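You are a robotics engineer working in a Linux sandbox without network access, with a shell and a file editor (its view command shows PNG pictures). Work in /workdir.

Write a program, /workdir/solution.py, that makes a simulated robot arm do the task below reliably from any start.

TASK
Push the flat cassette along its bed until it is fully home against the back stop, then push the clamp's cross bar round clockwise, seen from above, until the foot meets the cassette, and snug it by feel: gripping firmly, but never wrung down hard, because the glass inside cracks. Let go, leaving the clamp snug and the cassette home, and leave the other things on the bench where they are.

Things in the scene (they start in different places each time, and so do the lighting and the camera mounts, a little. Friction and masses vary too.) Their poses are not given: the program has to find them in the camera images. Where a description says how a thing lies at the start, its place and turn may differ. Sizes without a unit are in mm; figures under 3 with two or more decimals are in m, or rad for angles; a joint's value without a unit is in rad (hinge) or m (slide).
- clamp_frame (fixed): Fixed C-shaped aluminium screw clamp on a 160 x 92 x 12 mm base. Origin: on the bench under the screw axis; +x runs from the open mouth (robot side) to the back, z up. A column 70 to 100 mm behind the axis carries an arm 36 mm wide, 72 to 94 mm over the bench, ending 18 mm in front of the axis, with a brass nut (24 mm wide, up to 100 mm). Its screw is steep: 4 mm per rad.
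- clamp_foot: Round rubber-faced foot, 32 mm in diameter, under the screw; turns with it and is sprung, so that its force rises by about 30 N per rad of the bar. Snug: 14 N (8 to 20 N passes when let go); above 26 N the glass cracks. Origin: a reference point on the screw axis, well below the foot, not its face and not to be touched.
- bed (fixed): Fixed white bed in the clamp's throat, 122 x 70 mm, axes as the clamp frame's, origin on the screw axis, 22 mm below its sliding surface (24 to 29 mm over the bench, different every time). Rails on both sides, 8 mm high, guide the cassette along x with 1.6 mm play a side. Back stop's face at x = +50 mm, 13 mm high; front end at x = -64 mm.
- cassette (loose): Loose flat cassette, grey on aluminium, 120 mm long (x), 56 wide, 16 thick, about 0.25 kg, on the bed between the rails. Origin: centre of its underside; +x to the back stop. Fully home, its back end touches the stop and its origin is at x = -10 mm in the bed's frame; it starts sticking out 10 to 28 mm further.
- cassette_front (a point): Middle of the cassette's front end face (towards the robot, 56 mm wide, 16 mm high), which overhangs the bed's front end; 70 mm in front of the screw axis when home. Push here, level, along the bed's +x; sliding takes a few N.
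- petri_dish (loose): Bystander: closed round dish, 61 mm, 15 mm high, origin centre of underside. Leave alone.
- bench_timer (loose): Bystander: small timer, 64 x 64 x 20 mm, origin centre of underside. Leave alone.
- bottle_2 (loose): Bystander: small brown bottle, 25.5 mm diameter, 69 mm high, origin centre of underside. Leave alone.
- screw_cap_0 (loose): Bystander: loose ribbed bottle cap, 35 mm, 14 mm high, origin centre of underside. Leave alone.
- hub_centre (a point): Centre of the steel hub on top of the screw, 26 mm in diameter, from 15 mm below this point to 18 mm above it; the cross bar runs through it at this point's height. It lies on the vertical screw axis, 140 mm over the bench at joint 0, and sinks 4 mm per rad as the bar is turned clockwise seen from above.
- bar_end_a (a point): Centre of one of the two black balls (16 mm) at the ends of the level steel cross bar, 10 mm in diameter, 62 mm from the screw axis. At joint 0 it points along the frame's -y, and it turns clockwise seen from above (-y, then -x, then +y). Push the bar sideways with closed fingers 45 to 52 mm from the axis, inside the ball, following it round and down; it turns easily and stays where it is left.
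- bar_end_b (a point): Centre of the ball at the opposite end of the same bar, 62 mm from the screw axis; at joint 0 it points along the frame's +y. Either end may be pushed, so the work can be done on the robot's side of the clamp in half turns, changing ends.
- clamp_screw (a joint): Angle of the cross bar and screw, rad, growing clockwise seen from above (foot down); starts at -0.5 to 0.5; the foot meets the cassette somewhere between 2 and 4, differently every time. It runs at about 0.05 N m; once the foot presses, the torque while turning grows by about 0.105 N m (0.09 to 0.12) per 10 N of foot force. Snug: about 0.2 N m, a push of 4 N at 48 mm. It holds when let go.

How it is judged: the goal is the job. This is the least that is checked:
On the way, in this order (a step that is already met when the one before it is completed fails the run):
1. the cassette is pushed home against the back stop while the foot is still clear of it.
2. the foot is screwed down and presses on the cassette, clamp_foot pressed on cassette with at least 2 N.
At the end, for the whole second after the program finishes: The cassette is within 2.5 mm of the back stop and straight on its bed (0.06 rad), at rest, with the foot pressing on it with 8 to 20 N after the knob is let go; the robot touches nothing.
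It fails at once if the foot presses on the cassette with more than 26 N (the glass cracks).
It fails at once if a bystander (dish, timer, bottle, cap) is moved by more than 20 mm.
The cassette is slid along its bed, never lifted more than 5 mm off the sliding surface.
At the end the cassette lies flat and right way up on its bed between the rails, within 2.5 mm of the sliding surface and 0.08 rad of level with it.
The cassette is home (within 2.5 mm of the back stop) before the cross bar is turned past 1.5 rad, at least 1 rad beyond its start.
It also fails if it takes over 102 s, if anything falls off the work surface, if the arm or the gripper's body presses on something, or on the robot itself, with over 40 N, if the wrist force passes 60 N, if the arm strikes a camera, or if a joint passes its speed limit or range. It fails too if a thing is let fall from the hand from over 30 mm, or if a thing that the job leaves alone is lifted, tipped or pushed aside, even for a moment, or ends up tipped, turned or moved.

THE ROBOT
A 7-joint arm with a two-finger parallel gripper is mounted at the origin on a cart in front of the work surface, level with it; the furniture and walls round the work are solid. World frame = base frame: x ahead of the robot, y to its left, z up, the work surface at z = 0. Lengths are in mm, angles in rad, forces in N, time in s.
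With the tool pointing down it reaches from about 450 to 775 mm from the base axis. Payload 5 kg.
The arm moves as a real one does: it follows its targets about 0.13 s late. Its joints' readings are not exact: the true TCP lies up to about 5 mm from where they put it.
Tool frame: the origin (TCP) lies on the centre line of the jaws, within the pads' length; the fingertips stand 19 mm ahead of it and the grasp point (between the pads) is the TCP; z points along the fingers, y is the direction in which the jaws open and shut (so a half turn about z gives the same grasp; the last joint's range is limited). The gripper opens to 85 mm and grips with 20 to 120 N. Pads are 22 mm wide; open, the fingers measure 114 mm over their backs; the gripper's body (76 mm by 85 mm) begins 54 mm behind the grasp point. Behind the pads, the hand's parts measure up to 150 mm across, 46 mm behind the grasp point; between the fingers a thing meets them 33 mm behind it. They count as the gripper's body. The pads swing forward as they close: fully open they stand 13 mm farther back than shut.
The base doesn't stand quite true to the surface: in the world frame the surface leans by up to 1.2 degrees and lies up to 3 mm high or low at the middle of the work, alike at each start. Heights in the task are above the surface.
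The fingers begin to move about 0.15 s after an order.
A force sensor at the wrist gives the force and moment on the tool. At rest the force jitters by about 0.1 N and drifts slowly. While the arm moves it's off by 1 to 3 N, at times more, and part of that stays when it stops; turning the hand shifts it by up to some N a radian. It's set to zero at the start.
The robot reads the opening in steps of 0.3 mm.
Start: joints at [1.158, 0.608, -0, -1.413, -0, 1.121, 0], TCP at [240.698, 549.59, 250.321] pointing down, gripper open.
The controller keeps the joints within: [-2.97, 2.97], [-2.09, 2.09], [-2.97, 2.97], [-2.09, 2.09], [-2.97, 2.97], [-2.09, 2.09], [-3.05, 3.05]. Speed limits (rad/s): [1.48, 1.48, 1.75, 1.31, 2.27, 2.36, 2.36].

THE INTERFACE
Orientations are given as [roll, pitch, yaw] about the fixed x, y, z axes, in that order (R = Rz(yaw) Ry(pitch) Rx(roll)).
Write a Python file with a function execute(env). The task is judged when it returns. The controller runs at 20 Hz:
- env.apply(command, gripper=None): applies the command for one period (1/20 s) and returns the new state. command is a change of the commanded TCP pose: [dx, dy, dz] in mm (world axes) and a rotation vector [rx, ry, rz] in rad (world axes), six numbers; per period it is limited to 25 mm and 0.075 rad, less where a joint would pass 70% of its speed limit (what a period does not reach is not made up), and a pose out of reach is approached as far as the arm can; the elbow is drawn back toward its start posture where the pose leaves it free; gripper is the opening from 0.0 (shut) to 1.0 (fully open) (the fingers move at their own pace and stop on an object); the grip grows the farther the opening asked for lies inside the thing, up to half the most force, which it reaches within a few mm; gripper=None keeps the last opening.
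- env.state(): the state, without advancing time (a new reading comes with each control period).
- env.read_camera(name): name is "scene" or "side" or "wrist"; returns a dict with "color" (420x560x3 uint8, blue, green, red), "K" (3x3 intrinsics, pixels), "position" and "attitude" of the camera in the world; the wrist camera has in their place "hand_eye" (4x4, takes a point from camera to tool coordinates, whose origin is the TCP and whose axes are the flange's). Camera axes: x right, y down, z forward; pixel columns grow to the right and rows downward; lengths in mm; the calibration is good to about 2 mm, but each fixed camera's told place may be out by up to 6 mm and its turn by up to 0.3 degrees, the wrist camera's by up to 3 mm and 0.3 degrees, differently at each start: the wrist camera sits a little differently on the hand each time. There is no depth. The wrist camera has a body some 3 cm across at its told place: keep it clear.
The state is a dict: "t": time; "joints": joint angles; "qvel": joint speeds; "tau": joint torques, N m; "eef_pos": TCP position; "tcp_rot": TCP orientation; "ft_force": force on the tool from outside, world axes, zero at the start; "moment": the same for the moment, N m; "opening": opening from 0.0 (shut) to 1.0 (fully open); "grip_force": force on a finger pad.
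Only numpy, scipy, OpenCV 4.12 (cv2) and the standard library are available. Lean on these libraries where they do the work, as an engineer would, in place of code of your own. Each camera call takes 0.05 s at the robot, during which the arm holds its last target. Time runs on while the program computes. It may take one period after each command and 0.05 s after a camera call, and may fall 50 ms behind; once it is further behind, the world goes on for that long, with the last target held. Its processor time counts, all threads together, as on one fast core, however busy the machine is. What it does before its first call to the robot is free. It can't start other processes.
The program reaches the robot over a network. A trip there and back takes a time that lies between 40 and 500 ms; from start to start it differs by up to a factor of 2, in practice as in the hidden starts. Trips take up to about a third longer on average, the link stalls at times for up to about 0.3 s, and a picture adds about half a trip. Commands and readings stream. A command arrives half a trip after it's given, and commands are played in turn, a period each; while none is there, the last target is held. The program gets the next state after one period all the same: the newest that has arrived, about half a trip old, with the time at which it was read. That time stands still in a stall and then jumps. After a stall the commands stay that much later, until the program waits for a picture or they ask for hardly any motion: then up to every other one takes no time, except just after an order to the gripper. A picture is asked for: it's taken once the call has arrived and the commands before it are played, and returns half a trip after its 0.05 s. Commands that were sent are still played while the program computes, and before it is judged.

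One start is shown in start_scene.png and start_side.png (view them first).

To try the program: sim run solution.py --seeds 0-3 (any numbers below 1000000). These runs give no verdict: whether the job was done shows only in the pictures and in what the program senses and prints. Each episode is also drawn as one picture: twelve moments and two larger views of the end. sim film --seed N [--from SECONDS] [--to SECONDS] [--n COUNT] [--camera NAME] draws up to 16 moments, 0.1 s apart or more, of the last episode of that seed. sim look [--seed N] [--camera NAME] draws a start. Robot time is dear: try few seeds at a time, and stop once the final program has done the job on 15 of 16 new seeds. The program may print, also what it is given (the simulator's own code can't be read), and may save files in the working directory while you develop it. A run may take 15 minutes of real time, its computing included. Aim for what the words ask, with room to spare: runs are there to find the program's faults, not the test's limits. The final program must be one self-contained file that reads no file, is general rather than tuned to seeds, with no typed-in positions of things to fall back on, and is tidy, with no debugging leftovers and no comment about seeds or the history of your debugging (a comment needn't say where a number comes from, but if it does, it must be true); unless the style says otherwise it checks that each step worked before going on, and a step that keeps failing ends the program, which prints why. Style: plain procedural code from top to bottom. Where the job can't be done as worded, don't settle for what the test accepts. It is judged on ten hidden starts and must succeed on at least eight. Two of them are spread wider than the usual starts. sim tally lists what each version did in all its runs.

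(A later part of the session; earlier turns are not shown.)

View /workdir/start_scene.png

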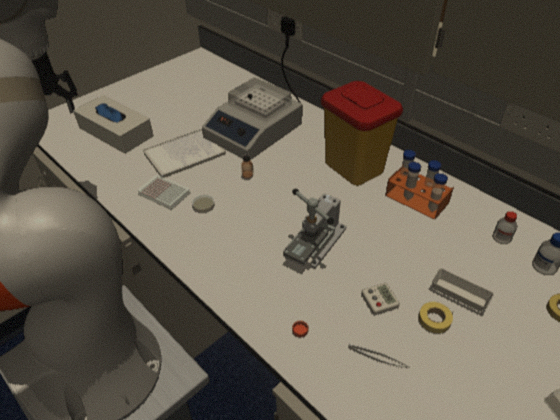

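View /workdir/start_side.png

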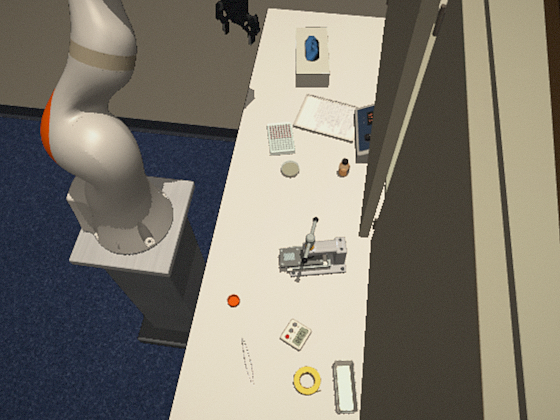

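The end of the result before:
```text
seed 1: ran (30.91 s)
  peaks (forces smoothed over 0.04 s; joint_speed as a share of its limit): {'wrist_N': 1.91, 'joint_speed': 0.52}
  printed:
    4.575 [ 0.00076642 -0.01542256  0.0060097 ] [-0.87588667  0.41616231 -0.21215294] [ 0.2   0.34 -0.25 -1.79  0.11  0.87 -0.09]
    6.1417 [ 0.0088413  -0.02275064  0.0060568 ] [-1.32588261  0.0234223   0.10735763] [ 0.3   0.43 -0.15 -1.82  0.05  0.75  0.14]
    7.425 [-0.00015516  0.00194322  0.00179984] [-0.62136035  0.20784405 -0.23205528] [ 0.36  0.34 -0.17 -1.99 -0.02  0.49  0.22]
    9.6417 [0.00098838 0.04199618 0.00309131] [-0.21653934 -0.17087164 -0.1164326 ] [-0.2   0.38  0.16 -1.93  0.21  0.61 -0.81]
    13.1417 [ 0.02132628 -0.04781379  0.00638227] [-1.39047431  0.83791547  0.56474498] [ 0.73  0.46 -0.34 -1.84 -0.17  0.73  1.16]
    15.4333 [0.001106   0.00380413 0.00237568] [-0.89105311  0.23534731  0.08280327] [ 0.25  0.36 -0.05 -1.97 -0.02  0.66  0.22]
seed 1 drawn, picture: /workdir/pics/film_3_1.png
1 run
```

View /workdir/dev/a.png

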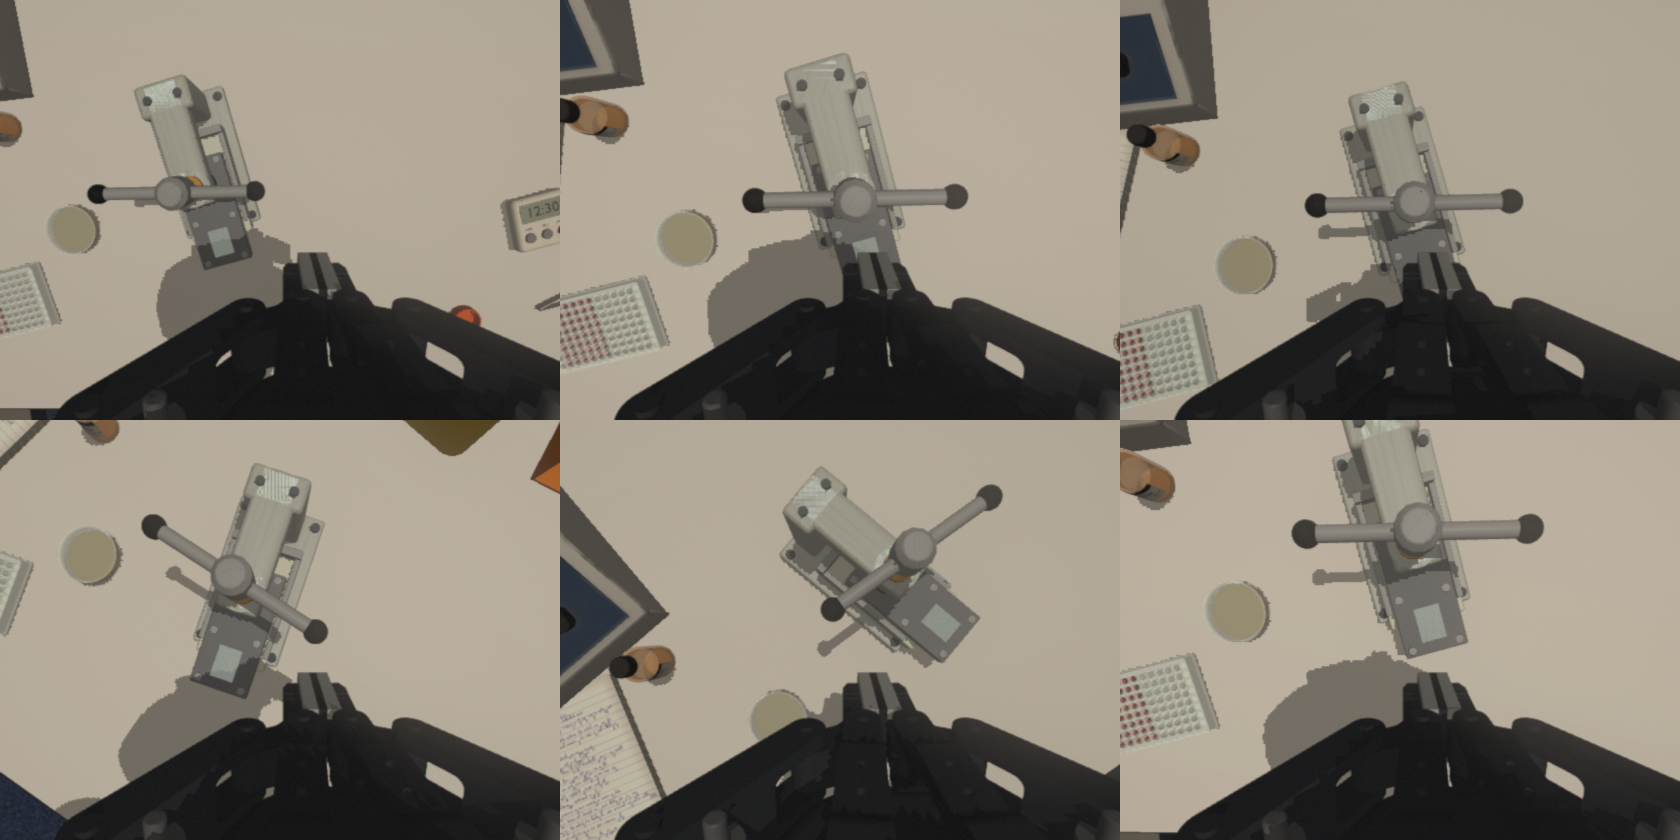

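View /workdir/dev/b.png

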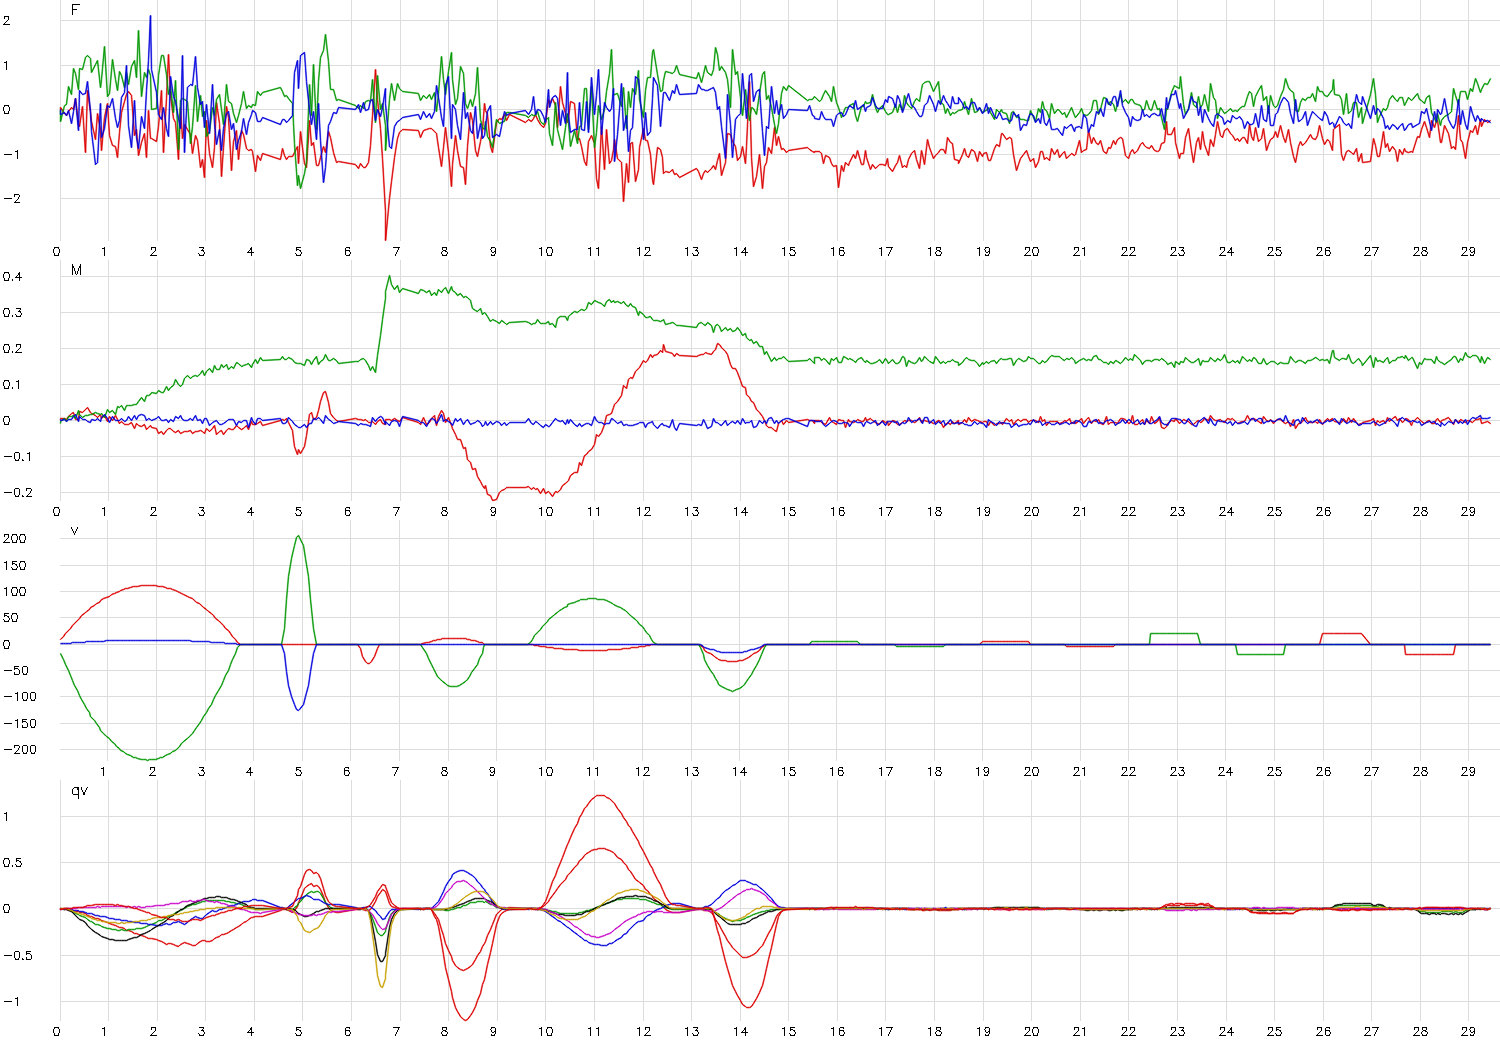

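```bash
cd /workdir; cat > dev/v1.py <<'E'
import pickle,cv2,numpy as np
from scipy.spatial.transform import Rotation as Ro
from scipy.optimize import least_squares
log,p=pickle.load(open('dev/p1.pkl','rb'))
V=[]
for c,s in p:
    T=np.eye(4);T[:3,:3]=Ro.from_euler('xyz',s['tcp_rot']).as_matrix();T[:3,3]=s['eef_pos'];V.append((c['color'],c['K'],T@c['hand_eye']))
def proj(v,X):
    q=(X-v[2][:3,3])@v[2][:3,:3]@v[1].T;return q[...,:2]/q[...,2:]
A=np.array([(97,194),(194,200),(196,205),(153,106),(273,189),(184,113)]);B=np.array([(256,190),(396,196),(391,201),(316,211),(430,76),(410,108)])
P=[]
for U in (A,B):
    r=least_squares(lambda X:np.concatenate([proj(v,X)-u for v,u in zip(V,U)]),[550,90,140]);print(r.x,r.fun.round(1));P.append(r.x)
print(np.linalg.norm(P[0]-P[1]));C=(P[0]+P[1])/2
yaw=0.26;R=Ro.from_euler('z',yaw).as_matrix()
xs,ys=np.meshgrid(np.arange(-120,120,1/3),np.arange(60,-60,-1/3))
rows=[]
for k in (0,3,5):
    row=[]
    for z in (42,94):
        X=np.stack([xs,ys,0*xs+z-140],-1)@R.T+C
        row.append(cv2.remap(V[k][0],proj(V[k],X).astype(np.float32),None,cv2.INTER_CUBIC))
    rows.append(np.hstack(row))
cv2.imwrite('dev/a.png',np.vstack(rows))
E
python3 dev/v1.py
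```

View /workdir/dev/a.png

```text
[549.54837824 160.9068235  141.18257131] [ 0.9 -0.8  0.1 -0.3  0.5 -0.3 -0.2 -3.5  1.1  2.3  1.1  1.2]
[552.39969457  34.17327529 141.63263536] [ 0.8 -0.3 -0.4 -0.8  0.8 -0.7  0.2 -2.4  2.2  1.9 -0.5  0.8]
126.7664182836863
```

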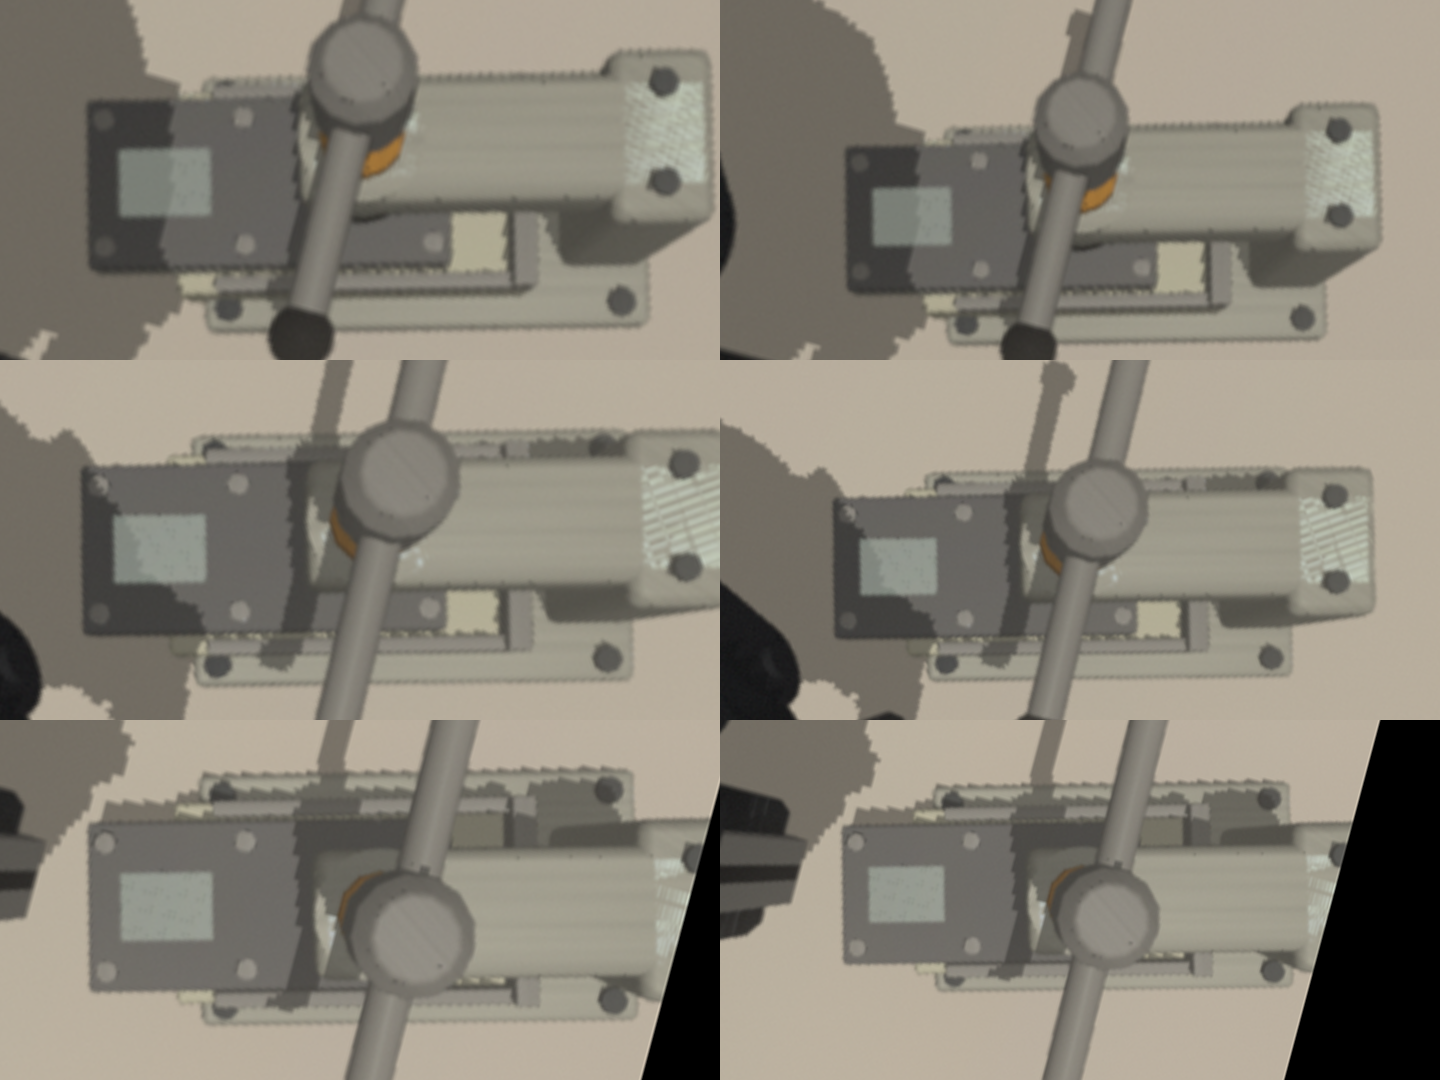

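```bash
cd /workdir; cat > solution.py <<'E'
"""Push the cassette home, then screw the clamp down on it until it is snug.

The wrist camera finds the cross bar and the cassette. The shut fingers push the
cassette until they feel the back stop, then push one end of the bar round until
the torque has risen by as much as a snug foot adds. Units: mm, rad, N, s.
"""
import cv2
import numpy as np
from scipy import ndimage
from scipy.optimize import least_squares
from scipy.spatial.transform import Rotation

PERIOD = 0.05
UP = np.array([0.0, 0.0, 1.0])

# Arm and hand
SHOULDER = np.array([0.0, 0.0, 360.0])
WRIST_TO_TCP = 281.0
SENSOR_TO_TCP = 155.0
MIN_WRIST_REACH = 421.0      # from the shoulder; keeps the elbow off its limit
MAX_WRIST_X = 552.0          # keeps the wrist clear of the wall cabinet
MAX_SPIN = 2.8               # keeps the last joint off its limit
TIP_AHEAD = 19.0
FINGER_HALF = np.array([11.0, 7.5])   # half section of the shut fingertips
FINGER_OUTLINE = np.array([(0, 420), (20, 400), (220, 280), (265, 280), (275, 238), (360, 238),
                           (370, 280), (420, 280), (560, 335), (560, 420)])   # wrist image, px
TRAVEL_ABOVE_HUB = 85.0

# Clamp and cassette
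HUB_HEIGHT = 140.0
PITCH = 4.0
BAR_RADIUS = 5.0
BALL_RADIUS = 8.0
BALL_ARM = 62.0
CASSETTE_TOP = 42.5          # over the bench, give or take 2.5
CASSETTE_HALF_WIDTH = 28.0
HOME_FRONT = 70.0            # from the screw axis to the front face
WINDOW = (10.0, 40.5, 11.2)  # light panel on top: from and to behind the front face, half width

# Pushing
STOP_FORCE = 10.0
PUSH_BELOW_TOP = 10.0
PUSH_RADIUS = 47.0
TIP_BELOW_BAR = 9.0
FREE_UNTIL = 1.7             # screw angle up to which the foot is surely clear
LAST_ANGLE = 4.9
SNUG_FORCE = 14.0
FOOT_RATE = 30.0             # N per rad
TORQUE_PER_N = 10.5          # N mm of screw torque per N of foot force


class StepFailed(Exception):
    """A step did not work and the job cannot go on."""


def heading(angle):
    return np.array([np.cos(angle), np.sin(angle), 0.0])


def wrap(angle):
    return (angle + np.pi) % (2 * np.pi) - np.pi


def azimuth(point):
    return np.arctan2(point[1], point[0])


# ---------------------------------------------------------------- motion

def hand_rotation(yaw, lean, lean_heading):
    """Hand pointing down at this yaw, then leant so that the fingers point towards lean_heading."""
    tilt = Rotation.from_rotvec(lean * np.cross(heading(lean_heading), UP))
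    return tilt * Rotation.from_euler("xyz", [np.pi, 0.0, yaw])


def reachable_rotation(tcp, yaw, lean):
    """As hand_rotation, leaning away from the base by at most `lean`: less if the elbow needs it."""
    while True:
        rot = hand_rotation(yaw, lean, azimuth(tcp))
        wrist = tcp - WRIST_TO_TCP * rot.apply(UP)
        if np.linalg.norm(wrist - SHOULDER) >= MIN_WRIST_REACH or lean < -0.5:
            return rot
        lean -= 0.002


def command(arm, pos, rot):
    """Send one period's target, with the fingers shut, and return the newest state."""
    step = np.r_[pos - arm["pos"], (rot * arm["rot"].inv()).as_rotvec()]
    arm["pos"], arm["rot"] = pos, rot
    return arm["env"].apply(step, 0.0)


def measured_pose(state):
    return np.asarray(state["eef_pos"]), Rotation.from_euler("xyz", state["tcp_rot"])


def hand_yaw(rot):
    """Yaw of the hand, without its lean."""
    x, y, _, _ = rot.as_quat()
    return 2 * np.arctan2(y, x)


def settle(arm):
    """Hold the target until the readings show the arm at rest; return the state."""
    start = arm["env"].state()["t"]
    for _ in range(60):
        state = command(arm, arm["pos"], arm["rot"])
        arrived = np.linalg.norm(state["eef_pos"] - arm["pos"]) < 0.3
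        if np.abs(state["qvel"]).max() < 0.02 and state["t"] - start > (0.2 if arrived else 1.5):
            break
    return state


def glide(arm, pos, rot, speed=250.0):
    """Smooth straight move. The hand spins the way round that the last joint allows."""
    pos0, rot0 = arm["pos"], arm["rot"]
    spin = (wrap(hand_yaw(rot) - azimuth(pos)) - wrap(hand_yaw(rot0) - azimuth(pos0))
            + azimuth(pos) - azimuth(pos0))
    rest = (rot * Rotation.from_rotvec(spin * UP) * rot0.inv()).as_rotvec()
    duration = 1.5 * max(np.linalg.norm(pos - pos0) / speed, abs(spin) / 1.3,
                         np.linalg.norm(rest) / 0.4, 0.3)
    for u in np.linspace(0.0, 1.0, int(duration / PERIOD) + 2)[1:]:
        u = u * u * (3 - 2 * u)
        tcp = pos0 + u * (pos - pos0)
        turned = Rotation.from_rotvec(u * rest) * rot0 * Rotation.from_rotvec(-u * spin * UP)
        command(arm, tcp, turned)


def move(arm, pos, rot, speed=250.0):
    """Glide to a pose and check that the arm got there; return the state at rest."""
    for _ in range(3):
        glide(arm, pos, rot, speed)
        state = settle(arm)
        at, turn = measured_pose(state)
        if np.linalg.norm(at - pos) < 1.0 and (turn * rot.inv()).magnitude() < 0.01:
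            return state
        arm["pos"], arm["rot"] = at, turn
    raise StepFailed(f"the arm cannot reach {np.round(pos)}")


def rise(arm, height):
    """Lift the hand straight up to this TCP height."""
    glide(arm, np.r_[arm["pos"][:2], height], arm["rot"], 150.0)


# ---------------------------------------------------------------- feel

def read_wrench(state):
    return np.r_[state["ft_force"], 1000.0 * np.asarray(state["moment"])]


def tare(arm):
    """Mean force and moment with the arm at rest and touching nothing."""
    return np.mean([read_wrench(command(arm, arm["pos"], arm["rot"])) for _ in range(10)], axis=0)


def finger_force(state, zero, ahead):
    """Force on the fingers at a point `ahead` of the TCP.

    Across the fingers it is taken from the moment, which motion disturbs far less than the force.
    """
    wrench = read_wrench(state) - zero
    axis = measured_pose(state)[1].apply(UP)
    return np.cross(wrench[3:], axis) / (SENSOR_TO_TCP + ahead) + (wrench[:3] @ axis) * axis


def finger_reach(rot, direction):
    """How far the shut fingertips stand out from their centre line in this direction."""
    return np.abs(rot.inv().apply(direction)[:2]) @ FINGER_HALF


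# ---------------------------------------------------------------- vision

def take_view(arm):
    """Wrist picture, with the pose of the resting hand."""
    shot = arm["env"].read_camera("wrist")
    pos, rot = measured_pose(command(arm, arm["pos"], arm["rot"]))
    return make_view(shot, pos, rot)


def make_view(shot, pos, rot):
    grey = cv2.cvtColor(shot["color"], cv2.COLOR_BGR2GRAY).astype(np.float32)
    tone = np.log(cv2.GaussianBlur(grey, (0, 0), 0.8) + 15.0)
    hidden = cv2.fillPoly(np.zeros(grey.shape, np.uint8), [FINGER_OUTLINE.astype(np.int32)], 1)
    tone[hidden > 0] = np.nan
    return {"tone": tone, "K": np.asarray(shot["K"]), "hand_eye": np.asarray(shot["hand_eye"]),
            "pos": pos, "rot": rot.as_matrix()}


def camera_pose(view, mount):
    """Camera position and axes; `mount` corrects the told hand-eye place and turn."""
    turn = Rotation.from_rotvec(mount[3:]).as_matrix()
    return (view["pos"] + view["rot"] @ (view["hand_eye"][:3, 3] + mount[:3]),
            view["rot"] @ turn @ view["hand_eye"][:3, :3])


def project(view, points, mount=np.zeros(6)):
    eye, axes = camera_pose(view, mount)
    image = (points - eye) @ axes @ view["K"].T
    return image[..., :2] / image[..., 2:]


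def sample(view, pixels):
    """Log brightness at these pixels; NaN outside the picture and on the hand."""
    return ndimage.map_coordinates(view["tone"], [pixels[..., 1], pixels[..., 0]], order=1, cval=np.nan)


def cassette_edges():
    """Points on the cassette's top (x from its front face) and the way brightness rises at each."""
    start, end, half = WINDOW
    rows = [(0.0, y, -1, 0) for y in np.linspace(-24, 24, 13)]
    for side in (-1, 1):
        rows += [(x, side * CASSETTE_HALF_WIDTH, 0, side) for x in np.linspace(3, 24, 6)]
        rows += [(x, side * half, 0, -side) for x in np.linspace(start + 3, end - 3, 7)]
    for x, inward in ((start, 1), (end, -1)):
        rows += [(x, y, inward, 0) for y in np.linspace(3 - half, half - 3, 6)]
    rows = np.array(rows)
    return np.c_[rows[:, :2], np.zeros(len(rows))], np.c_[rows[:, 2:], np.zeros(len(rows))]


EDGE_POINTS, EDGE_NORMALS = cassette_edges()


def find_balls(view):
    """Dark discs of a ball's size at the bar's height, as (contrast, position), best first."""
    eye = camera_pose(view, np.zeros(6))[0]
    x, y = np.mgrid[-150:150, -260:260]
    grid = np.dstack([x + eye[0], y + eye[1], np.full(x.shape, HUB_HEIGHT)])
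    plan = sample(view, project(view, grid)).astype(np.float32)
    steps = []
    for angle in np.arange(12) * np.pi / 6:
        outer, inner = (np.roll(plan, np.round(r * heading(angle)[:2]).astype(int), (0, 1))
                        for r in (BALL_RADIUS + 3, BALL_RADIUS - 2.5))
        steps.append(np.nan_to_num(outer - inner))
    score = np.sort(np.minimum(steps, 0.6), axis=0)[1:8].mean(axis=0)
    peaks = (score == ndimage.maximum_filter(score, 15)) & (score > 0.05)
    return sorted(zip(score[peaks], grid[peaks]), key=lambda ball: -ball[0])[:8]


def find_cassette(view, hub, yaws):
    """Best (edge score, yaw, distance of the front face from the axis) for a clamp under `hub`."""
    fronts = np.arange(HOME_FRONT - 4, HOME_FRONT + 35, 1.5)
    best = (-np.inf, 0.0, 0.0)
    for yaw in yaws:
        turn = Rotation.from_rotvec(yaw * UP)
        origins = np.r_[hub[:2], CASSETTE_TOP] - np.outer(fronts, heading(yaw))
        points = origins[:, None] + turn.apply(EDGE_POINTS)
        offsets = 2.5 * turn.apply(EDGE_NORMALS)
        step = sample(view, project(view, points + offsets)) - sample(view, project(view, points - offsets))
        scores = np.clip(np.nan_to_num(step), -0.25, 0.25).mean(axis=1)
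        best = max(best, (scores.max(), yaw, fronts[scores.argmax()]))
    return best


def find_clamp(view):
    """Rough model from one view, or None: two balls a bar apart, with a cassette under them.

    A model is [hub x, y, z, heading of bar end a, cassette yaw, distance of its front face from
    the axis, its sideways offset, its top's height from the hub, six camera mount corrections].
    """
    balls = find_balls(view)
    best_score, model = 0.08, None
    for i, (contrast_a, a) in enumerate(balls):
        for contrast_b, b in balls[:i]:
            if abs(np.linalg.norm(a - b) - 2 * BALL_ARM) > 9:
                continue
            hub = (a + b) / 2
            bar = azimuth(a - b if a[1] < b[1] else b - a)
            score, yaw, front = find_cassette(view, hub, np.arange(-1.1, 1.1, 0.025))
            if np.sin(yaw - bar) < 0:
                bar += np.pi
            if score > best_score and abs(screw_angle(yaw, bar)) < 0.9:
                best_score = score
                model = np.r_[hub, bar, yaw, front, 0.0, CASSETTE_TOP - HUB_HEIGHT, np.zeros(6)]
    return model


def screw_angle(yaw, bar):
    return wrap(yaw - np.pi / 2 - bar)


def cassette_front(model):
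    """Middle of the top edge of the cassette's front face."""
    yaw, front, offset, top = model[4:8]
    return model[:3] - front * heading(yaw) + offset * heading(yaw + np.pi / 2) + top * UP


def model_edges(model, view):
    """World points on the outlines of the balls and the cassette, and the way brightness rises."""
    eye = camera_pose(view, model[8:])[0]
    angles = np.linspace(-2.2, 2.2, 16)
    points, normals = [], []
    for outward in (heading(model[3]), -heading(model[3])):
        centre = model[:3] + BALL_ARM * outward
        sight = (centre - eye) / np.linalg.norm(centre - eye)
        across = np.cross(sight, outward)
        across /= np.linalg.norm(across)
        rim = np.outer(np.cos(angles), np.cross(across, sight)) + np.outer(np.sin(angles), across)
        points.append(centre + BALL_RADIUS * rim)
        normals.append(rim)
    turn = Rotation.from_rotvec(model[4] * UP)
    points.append(cassette_front(model) + turn.apply(EDGE_POINTS))
    normals.append(turn.apply(EDGE_NORMALS))
    return np.vstack(points), np.vstack(normals)


def match_edges(model, view, span):
    """Strongest edge within `span` px of each model point: pixel, normal, and whether it is there."""
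    points, normals = model_edges(model, view)
    pixels = project(view, points, model[8:])
    normals = project(view, points + normals, model[8:]) - pixels
    normals /= np.linalg.norm(normals, axis=1, keepdims=True)
    shifts = np.arange(-span, span + 0.1, 0.25)
    line = pixels[:, None] + shifts[:, None] * normals[:, None]
    ahead, behind = (np.exp(sample(view, line + side * normals[:, None])) for side in (1, -1))
    peak = np.nan_to_num(ahead - behind).argmax(axis=1)
    rows = np.arange(len(peak))
    found = (ahead[rows, peak] > 1.04 * behind[rows, peak]) & (peak > 0) & (peak < len(shifts) - 1)
    return line[rows, peak], normals, found


def fit_model(guess, views, spread, spans):
    """Fit the model to the edges in the views; `spread` is how far each part may be off the guess.

    Returns the model and the shares of the ball and cassette outlines that lie on an edge.
    """
    def misses(model):
        return np.array([np.sum((project(view, model_edges(model, view)[0], model[8:]) - pixels)
                                * normals, axis=1) * found
                         for view, (pixels, normals, found) in zip(views, matches)])

    def residuals(change):
        miss = misses(guess + change * spread).ravel()
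        return np.r_[0.5 * miss / (1 + miss ** 2) ** 0.25, change]

    change = np.zeros(len(guess))
    for span in spans:
        matches = [match_edges(guess + change * spread, view, span) for view in views]
        change = least_squares(residuals, change, max_nfev=5).x
    model = guess + change * spread
    good = (np.abs(misses(model)) < 1.5) & np.array([found for _, _, found in matches])
    return model, good[:, :-len(EDGE_POINTS)].mean(), good[:, -len(EDGE_POINTS):].mean()


def look_at_clamp(arm, model, swing):
    """View of the bar and the cassette's front, from `swing` rad round the clamp's mouth."""
    yaw = model[4] + swing
    tcp = model[:3] - 90.0 * heading(yaw) + TRAVEL_ABOVE_HUB * UP
    needed = np.arcsin((tcp[0] - MAX_WRIST_X) / WRIST_TO_TCP) + 0.02
    move(arm, tcp, reachable_rotation(tcp, yaw, max(0.12, needed)))
    return take_view(arm)


# ---------------------------------------------------------------- steps

def locate(arm):
    """Scan the bench for the clamp, then measure it from both sides."""
    for bearing in (0.0, -0.25, 0.25, -0.5, 0.5):
        tcp = 480.0 * heading(bearing) + 290.0 * UP
        move(arm, tcp, reachable_rotation(tcp, bearing, 0.15))
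        views = [take_view(arm)]
        model = find_clamp(views[0])
        if model is None:
            continue
        spread = np.r_[8, 8, 4, 0.1, 0.1, 8, 2, 3, [2.0] * 3, [0.003] * 3]
        model = fit_model(model, views, spread * (np.arange(14) < 8), (5, 3))[0]
        views += [look_at_clamp(arm, model, swing) for swing in (-0.7, 0.7)]
        model, on_balls, on_cassette = fit_model(model, views, spread, (8, 4, 2.5))
        if on_balls > 0.6 and on_cassette > 0.45:
            print(f"clamp at {np.round(model[:3], 1)}, yaw {model[4]:.2f}, screw at "
                  f"{screw_angle(model[4], model[3]):.2f}, cassette out by {model[5] - HOME_FRONT:.1f} mm "
                  f"(outlines matched: {on_balls:.0%}, {on_cassette:.0%})")
            return model
    raise StepFailed("the clamp was not found")


def look_again(arm, model):
    """Measure the bar and the cassette anew, near where the model expects them."""
    spread = np.r_[1, 1, 1, 0.2, 0.03, 5, 1.5, 1, np.zeros(6)]
    for swing in (0.0, 0.6, -0.6):
        seen, on_balls, on_cassette = fit_model(model, [look_at_clamp(arm, model, swing)], spread, (9, 4, 2.5))
        if on_balls > 0.4 and on_cassette > 0.3:
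            return seen
    raise StepFailed("the bar and the cassette are not where they should be")


def push_cassette(arm, model):
    """Push the cassette to the back stop; return its front face's distance from the axis, as felt."""
    along = heading(model[4])
    face = cassette_front(model) - PUSH_BELOW_TOP * UP
    # The hand is turned round, so that the camera stays away from the hub.
    bearing = azimuth(face)
    yaw = bearing + np.clip(wrap(model[4] + np.pi - bearing), -MAX_SPIN, MAX_SPIN)

    def pose(travel):
        tip = face + travel * along
        rot = reachable_rotation(tip - 15.0 * along + TIP_AHEAD * UP, yaw, 0.08)
        return tip - finger_reach(rot, along) * along - TIP_AHEAD * rot.apply(UP), rot

    def travel_of(state):
        pos, rot = measured_pose(state)
        return (pos + TIP_AHEAD * rot.apply(UP) - face) @ along + finger_reach(rot, along)

    travel, expected = -10.0, model[5] - HOME_FRONT
    start, rot = pose(travel)
    glide(arm, np.r_[start[:2], model[2] + TRAVEL_ABOVE_HUB], rot)
    move(arm, start + 25.0 * UP, rot, 180.0)
    state = move(arm, start, rot, 60.0)
    zero = tare(arm)
    for _ in range(500):
        force = -finger_force(state, zero, TIP_AHEAD) @ along
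        reached = travel_of(state)
        if force > STOP_FORCE or reached > expected + 7.0:
            break
        # The readings are late: near the stop the target may lead them only a little.
        limit = max(reached + 1.0, min(expected - 6.0, reached + 6.0))
        travel = max(travel, min(limit, travel + PERIOD * (12.0 if travel < expected - 6.0 else 3.0)))
        state = command(arm, *pose(travel))
    glide(arm, *pose(min(reached, expected) - 12.0), 40.0)
    rise(arm, model[2] + TRAVEL_ABOVE_HUB)
    print(f"cassette pushed {reached:.1f} mm of {expected:.1f} expected, against {force:.1f} N")
    return model[5] - reached if force > STOP_FORCE else None


def seat_cassette(arm, model):
    """Push until both the fingers and the camera find the cassette home; return the new model."""
    for _ in range(2):
        felt = push_cassette(arm, model)
        expected = model.copy()
        expected[5] = HOME_FRONT if felt is None else felt
        model = look_again(arm, expected)
        print(f"cassette's front seen {model[5]:.1f} mm from the axis")
        if felt is not None and abs(model[5] - HOME_FRONT) < 4.0:
            return model
    raise StepFailed("the cassette does not go home")


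def snug_clamp(arm, model):
    """Push bar end a round until the clamp is snug; return the screw angle at which it is left."""
    first = screw_angle(model[4], model[3])
    bearing = azimuth(model)
    # One lean for the whole turn keeps the moment of the hand's weight constant.
    lean = max(0.0, np.arcsin((model[0] + PUSH_RADIUS + 3.0 - MAX_WRIST_X) / WRIST_TO_TCP))
    ahead = TIP_AHEAD - TIP_BELOW_BAR

    def pose(angle, gap=0.0):
        """The hand spins with the bar, so that one edge of the fingers leads, at a known radius."""
        bar = model[3] - (angle - first)
        forward = heading(bar - np.pi / 2)
        yaw = model[4] + np.pi - angle - np.arctan2(FINGER_HALF[1], FINGER_HALF[0])
        rot = hand_rotation(min(yaw, bearing + MAX_SPIN), lean, 0.0)
        centre = (model[:3] + PUSH_RADIUS * heading(bar) - PITCH * (angle - first) * UP
                  - (BAR_RADIUS + finger_reach(rot, forward) + gap) * forward)
        return centre - ahead * rot.apply(UP), rot

    angles = np.arange(first, LAST_ANGLE + 0.3, 0.004)
    path = np.array([pose(angle)[0] for angle in angles[::25]])
    path = np.column_stack([np.interp(angles, angles[::25], column) for column in path.T])

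    def feel(state):
        """Screw angle and torque (N mm) in this reading."""
        angle = angles[np.linalg.norm(path - state["eef_pos"], axis=1).argmin()]
        forward = heading(model[3] - (angle - first) - np.pi / 2)
        return angle, -PUSH_RADIUS * finger_force(state, zero, ahead) @ forward

    start, rot = pose(first, 10.0)
    glide(arm, np.r_[start[:2], model[2] + TRAVEL_ABOVE_HUB], rot)
    move(arm, start, rot, 80.0)
    zero = tare(arm)
    glide(arm, *pose(first), 25.0)

    angle, speed, goal = first, 0.0, LAST_ANGLE
    state = arm["env"].state()
    trace, goals, foot = [], [], 0.0
    for _ in range(900):
        reached, torque = feel(state)
        if not trace or reached > trace[-1][0]:
            trace.append((reached, torque))
            past, torques = np.array(trace).T
            recent = past >= min(reached - 0.03, past[-3:].min())
            free = (past > reached - 1.3) & (past < reached - 0.6)
            if reached > FREE_UNTIL and free.any():
                foot = (torques[recent].mean() - np.median(torques[free])) / TORQUE_PER_N
                if foot > 4.0:
                    goals.append(past[recent].mean() + (SNUG_FORCE - foot) / FOOT_RATE)
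                    goal = np.median(goals[-9:])
                else:
                    goals, goal = [], LAST_ANGLE
        if reached > goal - 0.015 or torque > 450.0:
            break
        wanted = 0.6 if angle < FREE_UNTIL - 0.3 else 0.15 if goals else 0.25
        speed += np.clip(wanted - speed, -0.04, 0.04)
        angle = max(angle, min(angle + speed * PERIOD, goal, max(FREE_UNTIL, reached + 0.22)))
        state = command(arm, *pose(angle))

    glide(arm, *pose(angle, 8.0), 25.0)
    rise(arm, model[2] + TRAVEL_ABOVE_HUB)
    print(f"bar left at {angle:.2f} rad, foot force felt {foot:.1f} N")
    if not 10.0 < foot < 19.0:
        raise StepFailed("the clamp did not come snug")
    return angle


def check_result(arm, model, angle):
    """Check that the bar stayed where it was left and that the cassette is still home."""
    turned = angle - screw_angle(model[4], model[3])
    expected = model.copy()
    expected[2:4] -= PITCH * turned, turned
    expected[7] += PITCH * turned
    seen = look_again(arm, expected)
    slip, shift = seen[3] - expected[3], seen[5] - model[5]
    print(f"bar seen {slip:.2f} rad short of that, cassette shifted by {shift:.1f} mm")
    if abs(slip) > 0.2 or shift > 2.5:
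        raise StepFailed("the bar or the cassette is not where it was left")


def execute(env):
    pos, rot = measured_pose(env.state())
    arm = {"env": env, "pos": pos, "rot": rot}
    try:
        model = locate(arm)
        model = seat_cassette(arm, model)
        angle = snug_clamp(arm, model)
        check_result(arm, model, angle)
        print("done: the cassette is home and the clamp is snug")
    except StepFailed as reason:
        print(f"stopped: {reason}")
E
cat > dev/off1.py <<'E'
import sys,pickle,time;sys.path.insert(0,'.')
from solution import *
np.set_printoptions(precision=3,suppress=True,linewidth=200)
log,p=pickle.load(open('dev/p1.pkl','rb'))
V=[make_view(c,*measured_pose(s)) for c,s in p]
for v in V:
    t=time.process_time();print([round(float(b[0]),2) for b in find_balls(v)],find_clamp(v),time.process_time()-t)
m=find_clamp(V[0]);spread = np.r_[8, 8, 4, 0.1, 0.1, 8, 2, 3, [2.0] * 3, [0.003] * 3]
m=fit_model(m,V[:1],spread*(np.arange(14)<8),(5,3));print(m);m=m[0]
for ix in ([0,3,4],[5,3,4],[0,1,2,3,4,5]):
    t=time.process_time();print(fit_model(m,[V[i] for i in ix],spread,(8,4,2.5)),time.process_time()-t)
m=fit_model(m,[V[i] for i in (0,3,4)],spread,(8,4,2.5))[0]
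ims=[]
for v,(c,s) in zip(V,p):
    im=cv2.resize(c['color'],None,fx=2,fy=2,interpolation=cv2.INTER_CUBIC)
    cv2.polylines(im,[(2*FINGER_OUTLINE).astype(np.int32)],False,(255,0,0))
    for q in project(v,model_edges(m,v)[0],m[8:]):cv2.circle(im,tuple(np.round(q*2+.5).astype(int)),1,(0,0,255),-1)
    for q in project(v,v['pos']+np.array([[11,7.5,19],[11,-7.5,19]])@v['rot'].T,m[8:]):cv2.circle(im,tuple(np.round(q*2+.5).astype(int)),2,(0,255,0),-1)
    ims.append(im[:640,150:900])
cv2.imwrite('dev/a.png',np.vstack([np.hstack([ims[0],ims[3]]),np.hstack(ims[4:])]))
E
python3 dev/off1.py
```

View /workdir/dev/a.png

```text
[0.6, 0.6, 0.6, 0.6, 0.6, 0.6, 0.6, 0.37] [550.283  99.419 140.     -1.563   0.3    91.5     0.    -97.5     0.      0.      0.      0.      0.      0.   ] 0.554103028
[0.6, 0.6, 0.6, 0.6, 0.6, 0.6, 0.6, 0.6] None 0.4880685899999999
[0.6, 0.6, 0.6, 0.6, 0.6, 0.6, 0.6, 0.57] None 0.593573272
[0.6, 0.6, 0.6, 0.6, 0.6, 0.6, 0.29, 0.26] [549.898  97.443 140.     -1.555   0.3    91.5     0.    -97.5     0.      0.      0.      0.      0.      0.   ] 0.2724652110000001
[0.6, 0.6, 0.6, 0.6, 0.6, 0.57, 0.28, 0.28] [551.997  97.284 140.     -1.54    0.275  90.      0.    -97.5     0.      0.      0.      0.      0.      0.   ] 0.4298042739999999
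[0.6, 0.6, 0.6, 0.6, 0.6, 0.36, 0.27, 0.23] [551.782  97.44  140.     -1.555   0.275  90.      0.    -97.5     0.      0.      0.      0.      0.      0.   ] 0.2906465329999999
(array([550.451,  98.264, 141.602,  -1.551,   0.289,  90.232,  -0.164, -96.922,   0.   ,   0.   ,   0.   ,   0.   ,   0.   ,   0.   ]), np.float64(1.0), np.float64(0.9607843137254902))
(array([552.787,  94.775, 142.026,  -1.55 ,   0.277,  89.81 ,  -1.064, -96.812,   1.895,   2.86 ,   0.885,  -0.001,   0.001,   0.   ]), np.float64(1.0), np.float64(0.9673202614379085)) 0.21760905700000066
(array([553.034,  94.834, 141.593,  -1.549,   0.271,  89.613,  -1.428, -96.557,   1.686,   2.747,   1.818,  -0.001,   0.002,   0.   ]), np.float64(1.0), np.float64(0.9607843137254902)) 0.19852759800000008
(array([552.947,  94.817, 141.757,  -1.55 ,   0.274,  89.679,  -1.283, -96.697,   1.639,   2.924,   1.457,  -0.001,   0.002,   0.   ]), np.float64(1.0), np.float64(0.6470588235294118)) 0.3896923880000003
```

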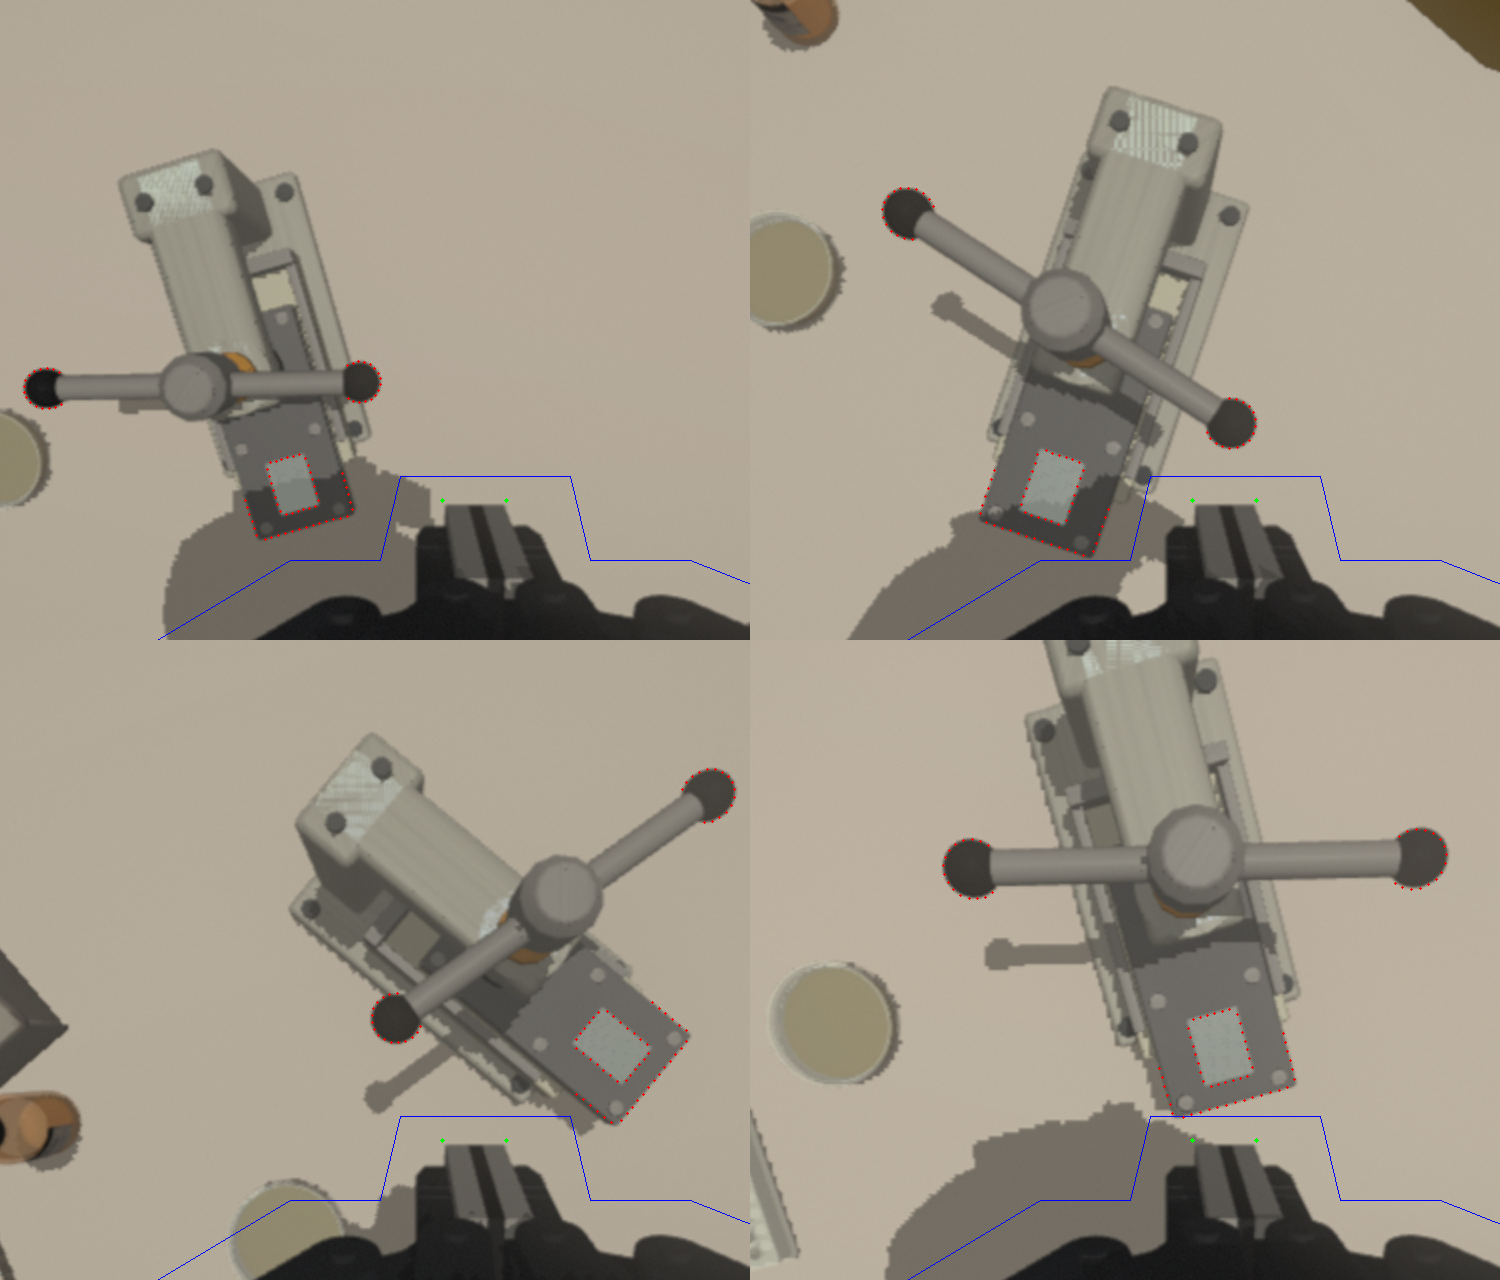

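```bash
cd /workdir; python3 - <<'E'
s=open('solution.py').read()
s=s.replace("score = np.sort(np.minimum(steps, 0.6), axis=0)[1:8].mean(axis=0)","score = ndimage.gaussian_filter(np.sort(steps, axis=0)[1:8].mean(axis=0), 1.0)")
s=s.replace("model[:3] - 90.0 * heading(yaw)","model[:3] - 100.0 * heading(yaw)")
open('solution.py','w').write(s)
E
python3 dev/off1.py | head -6
cat > dev/wrap.py <<'E'

import pickle as _pk, time as _tm
_exec=execute
class _Env:
    def __init__(s,e): s.e=e;s.log=[];s.pics=[];s.phase=''
    def state(s): return s.e.state()
    def apply(s,c,g=None):
        r=s.e.apply(c,g);s.log.append((s.phase,dict(r),np.array(c)));return r
    def read_camera(s,n):
        c=s.e.read_camera(n);s.pics.append((c,len(s.log)));return c
def execute(env):
    e=_Env(env);args={}
    def hook(n):
        f=globals()[n]
        def g(*a):
            e.phase=n;args[n]=a[1:];print('  [%s at %.1f]'%(n,env.state()['t']));return f(*a)
        globals()[n]=g
    for n in ('locate','push_cassette','look_again','snug_clamp'):hook(n)
    try:_exec(e)
    finally:
        fn='/workdir/dev/log_%d.pkl'%int(_tm.time()*100%1e8);print(fn)
        q=np.array([l[1]['joints'] for l in e.log]);print('max|q|',np.abs(q).max(0).round(2))
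        _pk.dump((e.log,e.pics,args),open(fn,'wb'))
E
cat solution.py dev/wrap.py > dev/run.py; sim run dev/run.py --seeds 1
```

```text
[1.04, 0.72, 0.33, 0.28, 0.21, 0.2, 0.19, 0.16] [550.283  98.919 140.     -1.547   0.3    91.5     0.    -97.5     0.      0.      0.      0.      0.      0.   ] 0.2831512249999999
[0.96, 0.67, 0.34, 0.26, 0.24, 0.23, 0.23, 0.16] [594.29  178.914 140.     -2.093   0.225  67.5     0.    -97.5     0.      0.      0.      0.      0.      0.   ] 0.3141967870000002
[0.99, 0.76, 0.68, 0.27, 0.27, 0.25, 0.22, 0.2] None 0.22384489900000015
[0.79, 0.78, 0.23, 0.23, 0.18, 0.17, 0.16, 0.16] [549.398  96.943 140.     -1.547   0.3    90.      0.    -97.5     0.      0.      0.      0.      0.      0.   ] 0.12125693900000001
[0.73, 0.7, 0.65, 0.27, 0.24, 0.22, 0.2, 0.2] [552.497  97.284 140.     -1.547   0.275  90.      0.    -97.5     0.      0.      0.      0.      0.      0.   ] 0.19546315599999997
[0.81, 0.69, 0.29, 0.22, 0.18, 0.17, 0.15, 0.14] [551.282  97.44  140.     -1.547   0.275  90.      0.    -97.5     0.      0.      0.      0.      0.      0.   ] 0.15942595400000004
seed 1: ran (52.56 s, 0.21 s of it while the program computed)
  peaks (forces smoothed over 0.04 s; joint_speed as a share of its limit): {'wrist_N': 12.04, 'joint_speed': 0.58}
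  printed:
      [locate at 0.0]
    clamp at [552.9  94.5 142.9], yaw 0.28, screw at 0.26, cassette out by 19.8 mm (outlines matched: 83%, 99%)
      [push_cassette at 11.7]
    cassette pushed 21.3 mm of 19.8 expected, against 10.3 N
      [look_again at 27.6]
    cassette's front seen 69.2 mm from the axis
      [snug_clamp at 31.8]
    bar left at 2.83 rad, foot force felt 13.6 N
      [look_again at 49.7]
    bar seen 0.03 rad short of that, cassette shifted by 0.3 mm
    done: the cassette is home and the clamp is snug
    /workdir/dev/log_21589889.pkl
    max|q| [1.16 0.69 0.5  2.05 0.37 1.12 2.76]
seed 1 drawn, picture: /workdir/pics/film_4_1.png
1 run
```

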